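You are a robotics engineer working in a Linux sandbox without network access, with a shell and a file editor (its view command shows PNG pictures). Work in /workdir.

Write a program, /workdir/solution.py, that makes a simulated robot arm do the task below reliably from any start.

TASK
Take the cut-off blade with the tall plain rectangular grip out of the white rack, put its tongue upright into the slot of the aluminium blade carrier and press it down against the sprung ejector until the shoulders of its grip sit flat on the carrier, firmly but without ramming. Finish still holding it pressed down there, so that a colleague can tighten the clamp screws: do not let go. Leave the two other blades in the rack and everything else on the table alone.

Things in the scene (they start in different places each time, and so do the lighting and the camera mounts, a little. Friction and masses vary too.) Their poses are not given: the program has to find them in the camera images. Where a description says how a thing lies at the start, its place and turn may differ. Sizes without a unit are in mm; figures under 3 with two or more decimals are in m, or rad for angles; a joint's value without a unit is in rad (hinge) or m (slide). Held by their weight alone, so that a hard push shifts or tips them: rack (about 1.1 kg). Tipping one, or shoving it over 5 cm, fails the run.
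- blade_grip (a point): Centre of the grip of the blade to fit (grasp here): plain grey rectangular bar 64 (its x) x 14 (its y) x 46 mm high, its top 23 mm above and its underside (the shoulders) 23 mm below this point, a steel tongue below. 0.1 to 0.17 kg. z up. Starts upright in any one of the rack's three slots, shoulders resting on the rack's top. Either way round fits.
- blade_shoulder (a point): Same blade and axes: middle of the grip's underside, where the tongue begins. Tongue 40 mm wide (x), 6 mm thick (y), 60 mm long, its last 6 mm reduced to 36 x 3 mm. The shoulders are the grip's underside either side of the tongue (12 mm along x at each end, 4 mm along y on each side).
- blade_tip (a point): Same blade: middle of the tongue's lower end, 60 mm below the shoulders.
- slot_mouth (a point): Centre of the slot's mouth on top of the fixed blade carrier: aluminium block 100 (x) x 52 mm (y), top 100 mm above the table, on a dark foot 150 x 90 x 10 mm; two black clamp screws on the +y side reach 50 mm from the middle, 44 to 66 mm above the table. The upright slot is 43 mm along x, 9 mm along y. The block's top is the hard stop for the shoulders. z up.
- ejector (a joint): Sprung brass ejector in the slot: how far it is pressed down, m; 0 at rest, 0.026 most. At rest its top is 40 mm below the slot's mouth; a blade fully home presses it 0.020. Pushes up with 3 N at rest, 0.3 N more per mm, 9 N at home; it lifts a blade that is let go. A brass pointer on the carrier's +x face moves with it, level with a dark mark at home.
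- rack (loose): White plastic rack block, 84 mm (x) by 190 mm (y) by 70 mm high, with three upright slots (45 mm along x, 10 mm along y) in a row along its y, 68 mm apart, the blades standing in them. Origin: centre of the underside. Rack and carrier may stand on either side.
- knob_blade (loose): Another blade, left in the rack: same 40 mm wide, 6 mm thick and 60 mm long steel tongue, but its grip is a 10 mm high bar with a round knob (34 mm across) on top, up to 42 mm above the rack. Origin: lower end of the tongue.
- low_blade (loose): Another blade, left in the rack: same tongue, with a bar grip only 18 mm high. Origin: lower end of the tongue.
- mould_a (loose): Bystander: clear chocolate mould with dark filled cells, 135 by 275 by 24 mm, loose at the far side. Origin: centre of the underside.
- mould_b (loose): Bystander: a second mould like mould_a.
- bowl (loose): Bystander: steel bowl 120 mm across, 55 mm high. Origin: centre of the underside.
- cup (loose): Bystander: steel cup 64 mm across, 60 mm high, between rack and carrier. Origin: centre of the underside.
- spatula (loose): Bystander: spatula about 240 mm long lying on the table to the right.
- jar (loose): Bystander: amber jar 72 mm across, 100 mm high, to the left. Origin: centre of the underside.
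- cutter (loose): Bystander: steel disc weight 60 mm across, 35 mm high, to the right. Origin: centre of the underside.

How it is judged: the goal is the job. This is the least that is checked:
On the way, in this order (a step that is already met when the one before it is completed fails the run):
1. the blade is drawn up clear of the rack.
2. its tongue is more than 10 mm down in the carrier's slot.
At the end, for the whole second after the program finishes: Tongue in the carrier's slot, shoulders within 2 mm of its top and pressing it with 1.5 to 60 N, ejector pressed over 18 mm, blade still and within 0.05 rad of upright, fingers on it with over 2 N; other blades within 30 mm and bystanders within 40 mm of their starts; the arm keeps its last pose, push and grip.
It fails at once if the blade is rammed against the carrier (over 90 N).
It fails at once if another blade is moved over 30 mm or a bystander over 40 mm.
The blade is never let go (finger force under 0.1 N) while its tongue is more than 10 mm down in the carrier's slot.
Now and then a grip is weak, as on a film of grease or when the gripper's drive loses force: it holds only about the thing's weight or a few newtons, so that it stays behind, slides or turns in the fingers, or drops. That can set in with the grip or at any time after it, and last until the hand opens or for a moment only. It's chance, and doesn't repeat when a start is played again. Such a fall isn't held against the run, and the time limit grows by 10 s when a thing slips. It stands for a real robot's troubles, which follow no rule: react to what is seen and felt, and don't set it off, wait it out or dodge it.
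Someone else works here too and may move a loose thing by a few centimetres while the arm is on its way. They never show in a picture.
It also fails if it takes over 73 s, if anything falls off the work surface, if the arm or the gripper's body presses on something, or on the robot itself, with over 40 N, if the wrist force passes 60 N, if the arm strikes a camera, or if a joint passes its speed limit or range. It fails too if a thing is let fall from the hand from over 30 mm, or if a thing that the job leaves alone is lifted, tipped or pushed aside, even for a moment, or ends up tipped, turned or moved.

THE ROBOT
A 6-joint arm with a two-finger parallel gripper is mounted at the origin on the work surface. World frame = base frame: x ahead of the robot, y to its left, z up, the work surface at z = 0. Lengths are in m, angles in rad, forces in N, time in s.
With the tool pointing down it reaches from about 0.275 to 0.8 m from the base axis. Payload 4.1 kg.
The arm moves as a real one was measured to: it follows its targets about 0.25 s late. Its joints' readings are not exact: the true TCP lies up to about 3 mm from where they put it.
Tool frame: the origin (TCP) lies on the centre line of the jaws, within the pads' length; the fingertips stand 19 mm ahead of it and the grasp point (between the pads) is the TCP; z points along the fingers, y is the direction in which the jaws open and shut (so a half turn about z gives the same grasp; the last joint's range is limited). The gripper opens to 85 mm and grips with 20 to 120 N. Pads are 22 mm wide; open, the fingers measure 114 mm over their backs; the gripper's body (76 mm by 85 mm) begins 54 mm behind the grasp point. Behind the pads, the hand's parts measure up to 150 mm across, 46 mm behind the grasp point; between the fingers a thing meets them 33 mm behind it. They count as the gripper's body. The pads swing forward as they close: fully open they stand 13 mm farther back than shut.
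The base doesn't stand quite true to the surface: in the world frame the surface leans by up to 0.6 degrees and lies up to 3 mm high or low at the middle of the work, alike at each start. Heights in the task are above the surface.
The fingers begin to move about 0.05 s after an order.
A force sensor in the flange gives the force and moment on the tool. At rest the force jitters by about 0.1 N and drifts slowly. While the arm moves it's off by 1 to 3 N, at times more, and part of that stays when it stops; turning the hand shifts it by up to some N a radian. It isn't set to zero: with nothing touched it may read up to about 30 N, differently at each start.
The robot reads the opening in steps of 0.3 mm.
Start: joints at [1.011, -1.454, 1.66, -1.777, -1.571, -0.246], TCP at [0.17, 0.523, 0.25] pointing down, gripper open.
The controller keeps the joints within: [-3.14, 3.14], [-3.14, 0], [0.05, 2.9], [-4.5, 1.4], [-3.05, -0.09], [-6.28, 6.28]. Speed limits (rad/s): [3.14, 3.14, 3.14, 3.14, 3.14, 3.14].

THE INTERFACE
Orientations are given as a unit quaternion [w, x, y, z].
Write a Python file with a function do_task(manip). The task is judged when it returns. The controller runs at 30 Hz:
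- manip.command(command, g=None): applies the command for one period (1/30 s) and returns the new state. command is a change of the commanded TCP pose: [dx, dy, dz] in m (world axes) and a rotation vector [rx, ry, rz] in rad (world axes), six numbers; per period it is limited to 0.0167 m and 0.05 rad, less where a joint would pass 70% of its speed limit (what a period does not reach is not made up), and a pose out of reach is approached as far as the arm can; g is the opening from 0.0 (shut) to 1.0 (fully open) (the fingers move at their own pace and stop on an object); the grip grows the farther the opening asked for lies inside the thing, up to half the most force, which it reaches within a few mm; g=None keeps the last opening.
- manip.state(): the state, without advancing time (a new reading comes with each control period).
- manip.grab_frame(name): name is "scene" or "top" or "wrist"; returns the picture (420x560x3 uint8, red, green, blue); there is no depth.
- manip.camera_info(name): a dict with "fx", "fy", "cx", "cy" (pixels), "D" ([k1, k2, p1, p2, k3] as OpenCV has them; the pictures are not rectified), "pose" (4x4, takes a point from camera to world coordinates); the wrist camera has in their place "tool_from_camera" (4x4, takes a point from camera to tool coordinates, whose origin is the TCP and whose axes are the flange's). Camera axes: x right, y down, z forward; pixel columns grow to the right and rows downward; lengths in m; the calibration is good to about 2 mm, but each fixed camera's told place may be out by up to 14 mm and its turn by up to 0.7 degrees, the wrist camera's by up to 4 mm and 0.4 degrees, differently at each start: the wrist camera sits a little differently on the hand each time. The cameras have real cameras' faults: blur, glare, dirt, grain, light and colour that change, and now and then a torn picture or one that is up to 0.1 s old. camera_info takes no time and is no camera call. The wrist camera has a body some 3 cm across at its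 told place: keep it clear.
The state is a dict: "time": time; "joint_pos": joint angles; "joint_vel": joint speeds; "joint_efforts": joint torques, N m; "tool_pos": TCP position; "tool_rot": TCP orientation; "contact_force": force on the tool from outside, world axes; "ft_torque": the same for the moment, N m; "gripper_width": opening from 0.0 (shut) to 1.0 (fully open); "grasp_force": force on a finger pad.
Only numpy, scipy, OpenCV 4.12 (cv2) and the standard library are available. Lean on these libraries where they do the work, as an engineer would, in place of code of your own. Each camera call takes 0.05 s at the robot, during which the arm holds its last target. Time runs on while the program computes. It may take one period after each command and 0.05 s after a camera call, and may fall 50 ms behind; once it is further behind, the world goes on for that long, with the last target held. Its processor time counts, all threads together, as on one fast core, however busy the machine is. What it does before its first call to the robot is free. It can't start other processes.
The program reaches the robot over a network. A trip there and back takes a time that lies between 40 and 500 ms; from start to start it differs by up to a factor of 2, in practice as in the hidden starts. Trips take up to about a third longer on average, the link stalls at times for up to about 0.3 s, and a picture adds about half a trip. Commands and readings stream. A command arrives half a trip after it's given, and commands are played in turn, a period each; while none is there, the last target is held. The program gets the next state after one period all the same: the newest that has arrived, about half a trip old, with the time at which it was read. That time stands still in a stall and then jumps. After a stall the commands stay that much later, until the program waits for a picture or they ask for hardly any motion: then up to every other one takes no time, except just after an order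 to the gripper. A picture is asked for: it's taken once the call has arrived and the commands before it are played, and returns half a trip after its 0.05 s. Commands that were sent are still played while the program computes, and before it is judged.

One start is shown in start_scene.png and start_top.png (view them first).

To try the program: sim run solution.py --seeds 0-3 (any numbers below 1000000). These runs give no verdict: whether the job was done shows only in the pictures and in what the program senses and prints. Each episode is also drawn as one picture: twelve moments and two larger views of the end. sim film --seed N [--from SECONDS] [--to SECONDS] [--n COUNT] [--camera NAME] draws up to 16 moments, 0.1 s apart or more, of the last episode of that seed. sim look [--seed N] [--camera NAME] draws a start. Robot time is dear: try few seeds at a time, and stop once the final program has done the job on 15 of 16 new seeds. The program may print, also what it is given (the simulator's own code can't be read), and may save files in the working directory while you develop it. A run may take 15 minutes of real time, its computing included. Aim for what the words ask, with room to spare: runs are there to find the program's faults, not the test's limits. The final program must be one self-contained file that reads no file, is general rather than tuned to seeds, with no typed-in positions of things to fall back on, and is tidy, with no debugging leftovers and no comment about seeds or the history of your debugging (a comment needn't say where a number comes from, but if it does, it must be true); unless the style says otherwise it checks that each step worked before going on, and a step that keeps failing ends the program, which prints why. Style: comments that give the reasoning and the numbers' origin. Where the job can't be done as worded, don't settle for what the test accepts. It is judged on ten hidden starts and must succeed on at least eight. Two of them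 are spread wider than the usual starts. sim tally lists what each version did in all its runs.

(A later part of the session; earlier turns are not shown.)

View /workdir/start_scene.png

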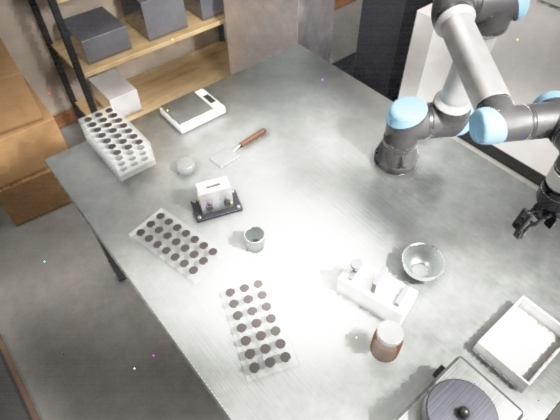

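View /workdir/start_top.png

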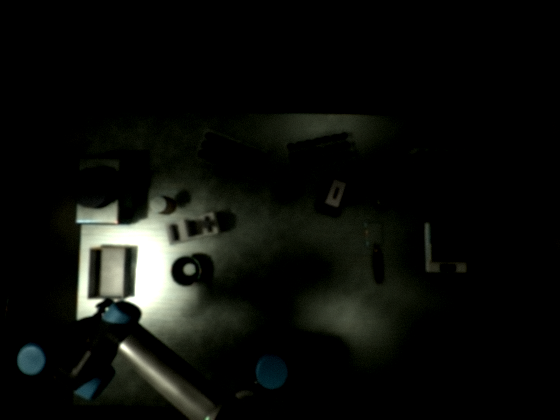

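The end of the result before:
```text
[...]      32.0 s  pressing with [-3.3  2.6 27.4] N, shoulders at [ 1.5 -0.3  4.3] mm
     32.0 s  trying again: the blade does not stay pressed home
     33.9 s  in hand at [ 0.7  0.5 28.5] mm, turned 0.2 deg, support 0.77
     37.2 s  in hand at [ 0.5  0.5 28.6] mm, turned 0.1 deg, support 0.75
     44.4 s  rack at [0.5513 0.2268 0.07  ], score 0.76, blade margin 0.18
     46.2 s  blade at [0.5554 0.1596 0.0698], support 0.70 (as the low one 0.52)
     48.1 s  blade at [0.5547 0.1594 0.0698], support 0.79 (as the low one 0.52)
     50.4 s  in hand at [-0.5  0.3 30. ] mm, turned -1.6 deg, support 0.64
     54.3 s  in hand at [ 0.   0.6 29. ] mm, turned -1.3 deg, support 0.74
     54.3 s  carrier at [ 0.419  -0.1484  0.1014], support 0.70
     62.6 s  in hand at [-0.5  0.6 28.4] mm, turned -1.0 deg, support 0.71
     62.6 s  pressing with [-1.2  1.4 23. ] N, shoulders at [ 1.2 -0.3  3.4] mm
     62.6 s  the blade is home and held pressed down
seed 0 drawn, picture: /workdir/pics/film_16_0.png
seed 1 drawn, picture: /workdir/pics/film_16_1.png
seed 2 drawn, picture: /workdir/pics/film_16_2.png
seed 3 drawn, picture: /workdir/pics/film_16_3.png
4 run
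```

```bash
cd /workdir; cat > plot.py <<'E'
import pickle,sys,numpy as np,cv2
rows=[]
for f in sys.argv[1:]:
    L=pickle.load(open(f'd/{f}.pkl','rb'))['log']; t=np.array([s['time'] for s,c in L])
    im=np.full((380,1700,3),255,np.uint8); sx=1650/t[-1]
    F=np.array([s['contact_force'] for s,c in L]); F-=F[0]
    z=np.array([s['tool_pos'][2] for s,c in L])
    for k in range(0,int(t[-1])+1,2): cv2.line(im,(int(k*sx),0),(int(k*sx),380),(225,)*3); cv2.putText(im,str(k),(int(k*sx),375),0,.35,(0,0,0))
    for k in range(-10,61,10): cv2.line(im,(0,300-4*k),(1700,300-4*k),(225,)*3); cv2.putText(im,str(k),(1670,300-4*k),0,.35,(0,0,0))
    for y,c in ((F[:,0],(0,0,255)),(F[:,1],(0,160,0)),(F[:,2],(255,0,0)),([s['grasp_force'] for s,c in L],(255,0,255)),([s['gripper_width']*85 for s,c in L],(0,160,255)),((z-.1)*400,(0,0,0))):
        cv2.polylines(im,[np.c_[t*sx,300-4*np.array(y)].astype(np.int32)],False,c)
    cv2.putText(im,f,(5,15),0,.5,(0,0,0)); rows.append(im)
cv2.imwrite('m1.png',np.vstack(rows))
E
python3 plot.py c0 c1 c2 c3
cat > t6.py <<'E'
import pickle,numpy as np
np.set_printoptions(precision=1,suppress=True,linewidth=160)
for f,a,b in (('c0',27,35.5),('c2',33,41),('c3',24,32)):
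    print(f)
    L=[s for s,c in pickle.load(open(f'd/{f}.pkl','rb'))['log'] if a<s['time']<b]
    for s in L[::7]: print(round(s['time'],2),s['tool_pos']*1e3,s['contact_force']-L[0]['contact_force'])
E
python3 t6.py
```

View /workdir/m1.png

```text
c0
27.13 [508.1 287.5 173.9] [0. 0. 0.]
27.36 [508.  287.5 170.9] [-0.2  0.1 -0.3]
27.59 [508.1 287.5 167.1] [-0.4  1.   0.6]
27.82 [508.  287.5 162.3] [-0.5  0.2  0.1]
28.03 [508.  287.5 158.3] [-0.1  0.4  0.9]
28.3 [508.  287.5 154.9] [-0.3  0.7  0.3]
28.42 [508.  287.5 153.8] [-0.5  0.3  0.7]
28.74 [508.  287.5 150.6] [-0.2  0.8  0.3]
28.98 [508.  287.5 149.4] [-0.   0.2  0.2]
29.21 [508.1 287.5 148. ] [-0.7 -0.5  2.9]
29.44 [508.1 287.5 145.6] [-0.7 -0.   3.5]
29.7 [508.1 287.5 143.3] [-0.2 -0.2  3.5]
29.93 [508.1 287.5 141.2] [-0.9  0.2  4.7]
30.15 [508.1 287.5 139.2] [-1.  -0.2  6. ]
30.4 [508.2 287.5 138.2] [-0.5 -0.   5.9]
30.62 [508.2 287.5 137.7] [-0.8 -0.5  6. ]
30.85 [508.2 287.5 137.2] [-0.5  0.   6.7]
31.07 [508.2 287.5 136.5] [-1.  -0.5  6.8]
31.32 [508.2 287.5 135.8] [-0.7 -0.4  6.6]
31.56 [508.2 287.5 135.1] [-1.3 -0.4  7.1]
31.79 [508.2 287.5 134.4] [-1.4 -0.4  7.3]
32.02 [508.2 287.5 133.8] [-1.2 -0.4  7.8]
32.25 [508.2 287.5 133.1] [-1.5 -0.6  7.5]
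32.49 [508.2 287.5 132.4] [-2.  -0.2  7.7]
32.73 [508.2 287.5 131.7] [-2.  -0.9  8.8]
32.95 [508.2 287.5 131. ] [-2.6 -1.1  8.6]
33.19 [508.2 287.5 130.3] [-2.2 -0.8  9.3]
33.42 [508.2 287.5 129.6] [-2.4 -0.9  9.5]
33.67 [508.1 287.5 128.9] [-2.6 -1.2  9.2]
33.89 [508.2 287.5 128.5] [-6.6 -2.4 16.2]
34.11 [508.2 287.6 128.4] [-11.9  -3.9  24.9]
34.35 [508.2 287.6 128.3] [-16.3  -6.   33.3]
34.58 [508.2 287.6 128.3] [-15.7  -5.9  31.6]
34.83 [508.2 287.6 128.3] [-12.8  -4.5  26.6]
35.07 [508.1 287.6 128.4] [-10.8  -3.7  23. ]
c2
33.01 [443.1 118.1 174.5] [0. 0. 0.]
33.24 [443.1 118.1 172.6] [-0.3 -0.2  0.3]
33.48 [443.1 118.  167.2] [-0.   0.5  0.1]
33.71 [443.1 118.  162.3] [-0.1 -0.4  0.9]
33.95 [443.  118.  156.8] [ 0.2 -0.9  0. ]
34.16 [443.  117.9 152.1] [-0.4  0.2 -0.4]
34.42 [443.1 117.9 149.3] [-0.6  0.4  3.3]
34.64 [443.1 117.9 147.2] [-1.5  0.4  3.3]
34.88 [443.1 117.9 145. ] [-1.5 -0.2  4.3]
35.12 [443.1 117.9 142.3] [-1.5  0.4  4.1]
35.34 [443.2 117.8 139.9] [-0.9 -0.2  5.4]
35.58 [443.2 117.8 137.4] [-1.8 -0.   6.2]
35.82 [443.2 117.8 134.8] [-1.2  0.4  7.8]
36.05 [443.2 117.8 133. ] [-2.   0.3  7.7]
36.28 [443.2 117.8 132.3] [-2.3  0.8  7.8]
36.52 [443.2 117.8 131.6] [-2.7  0.2  8.1]
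36.73 [443.2 117.8 131. ] [-2.1  0.1  8.5]
36.98 [443.2 117.8 130.2] [-1.9  0.1  8.8]
37.22 [443.4 117.8 129.8] [-3.4  1.  14.6]
37.45 [443.7 117.8 129.6] [-6.6  1.  25.6]
37.59 [443.8 117.8 129.6] [-7.6  0.4 29.8]
37.92 [443.9 117.8 129.6] [-8.4  0.1 32.2]
38.55 [443.9 117.8 129.7] [-1.6  0.7 19.9]
38.77 [443.9 117.8 129.7] [-1.6  0.8 20. ]
39.0 [443.9 117.8 129.7] [-1.7  0.8 19.8]
39.25 [443.9 117.8 129.6] [-5.3  0.5 26.5]
39.91 [443.9 117.8 129.6] [-7.1  0.1 28.9]
40.13 [443.9 117.8 129.6] [-6.9  0.2 28.7]
40.38 [443.9 117.8 129.6] [-5.1  0.5 25.8]
40.61 [443.9 117.8 129.7] [-2.2  0.5 19.6]
40.83 [443.9 117.8 129.7] [-3.   0.5 21.6]
c3
24.03 [ 418.2 -146.2  175.9] [0. 0. 0.]
24.26 [ 418.3 -146.2  172.7] [-0.3  0.3 -0.1]
24.48 [ 418.2 -146.3  167.5] [-0.2 -0.7 -0.2]
24.73 [ 418.3 -146.4  162.2] [-0.2 -0.7 -0.5]
24.96 [ 418.2 -146.5  157.1] [-0.4 -0.2  0.3]
25.2 [ 418.3 -146.6  152.8] [-0.8  0.4  2.7]
25.43 [ 418.3 -146.7  150.9] [-0.7  0.2  3.3]
25.66 [ 418.3 -146.7  148.5] [-0.6  0.4  4.2]
25.89 [ 418.4 -146.8  145.8] [-0.7  0.5  5. ]
26.11 [ 418.4 -146.8  143.3] [-1.   1.3  5.2]
26.37 [ 418.4 -146.9  140.4] [-0.9  0.7  6. ]
26.58 [ 418.4 -147.   138. ] [-1.3  0.9  7.1]
26.82 [ 418.4 -147.   135.7] [-1.1  0.5  7.4]
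27.05 [ 418.4 -147.   134.8] [-0.9  0.9  7.9]
27.3 [ 418.5 -147.   134.2] [-1.7  0.6  7.6]
27.5 [ 418.5 -147.   133.6] [-1.7  1.   7.5]
27.76 [ 418.6 -147.2  133.1] [-2.8  1.  15.7]
27.98 [ 418.9 -147.4  133. ] [-4.5  2.1 26.1]
28.23 [ 419.1 -147.5  133. ] [-5.6  2.9 31.4]
28.46 [ 419.1 -147.5  133. ] [-3.1  2.  26.3]
29.18 [ 419.1 -147.5  133.1] [ 0.8 -0.1 18.5]
29.38 [ 419.1 -147.5  133.1] [ 0.6 -0.2 18.4]
29.64 [ 419.1 -147.5  133.1] [ 0.8 -0.  18.3]
29.88 [ 419.1 -147.5  133. ] [-3.5  2.6 28.1]
30.12 [ 419.1 -147.5  133. ] [-4.6  3.2 30.8]
30.35 [ 419.1 -147.5  133.1] [-1.1  0.9 23.3]
31.13 [ 419.1 -147.5  133.1] [-0.1  0.4 21.3]
31.37 [ 419.1 -147.5  133.1] [-0.4  0.5 21. ]
31.6 [ 419.1 -147.5  133. ] [-1.4  1.2 24. ]
```

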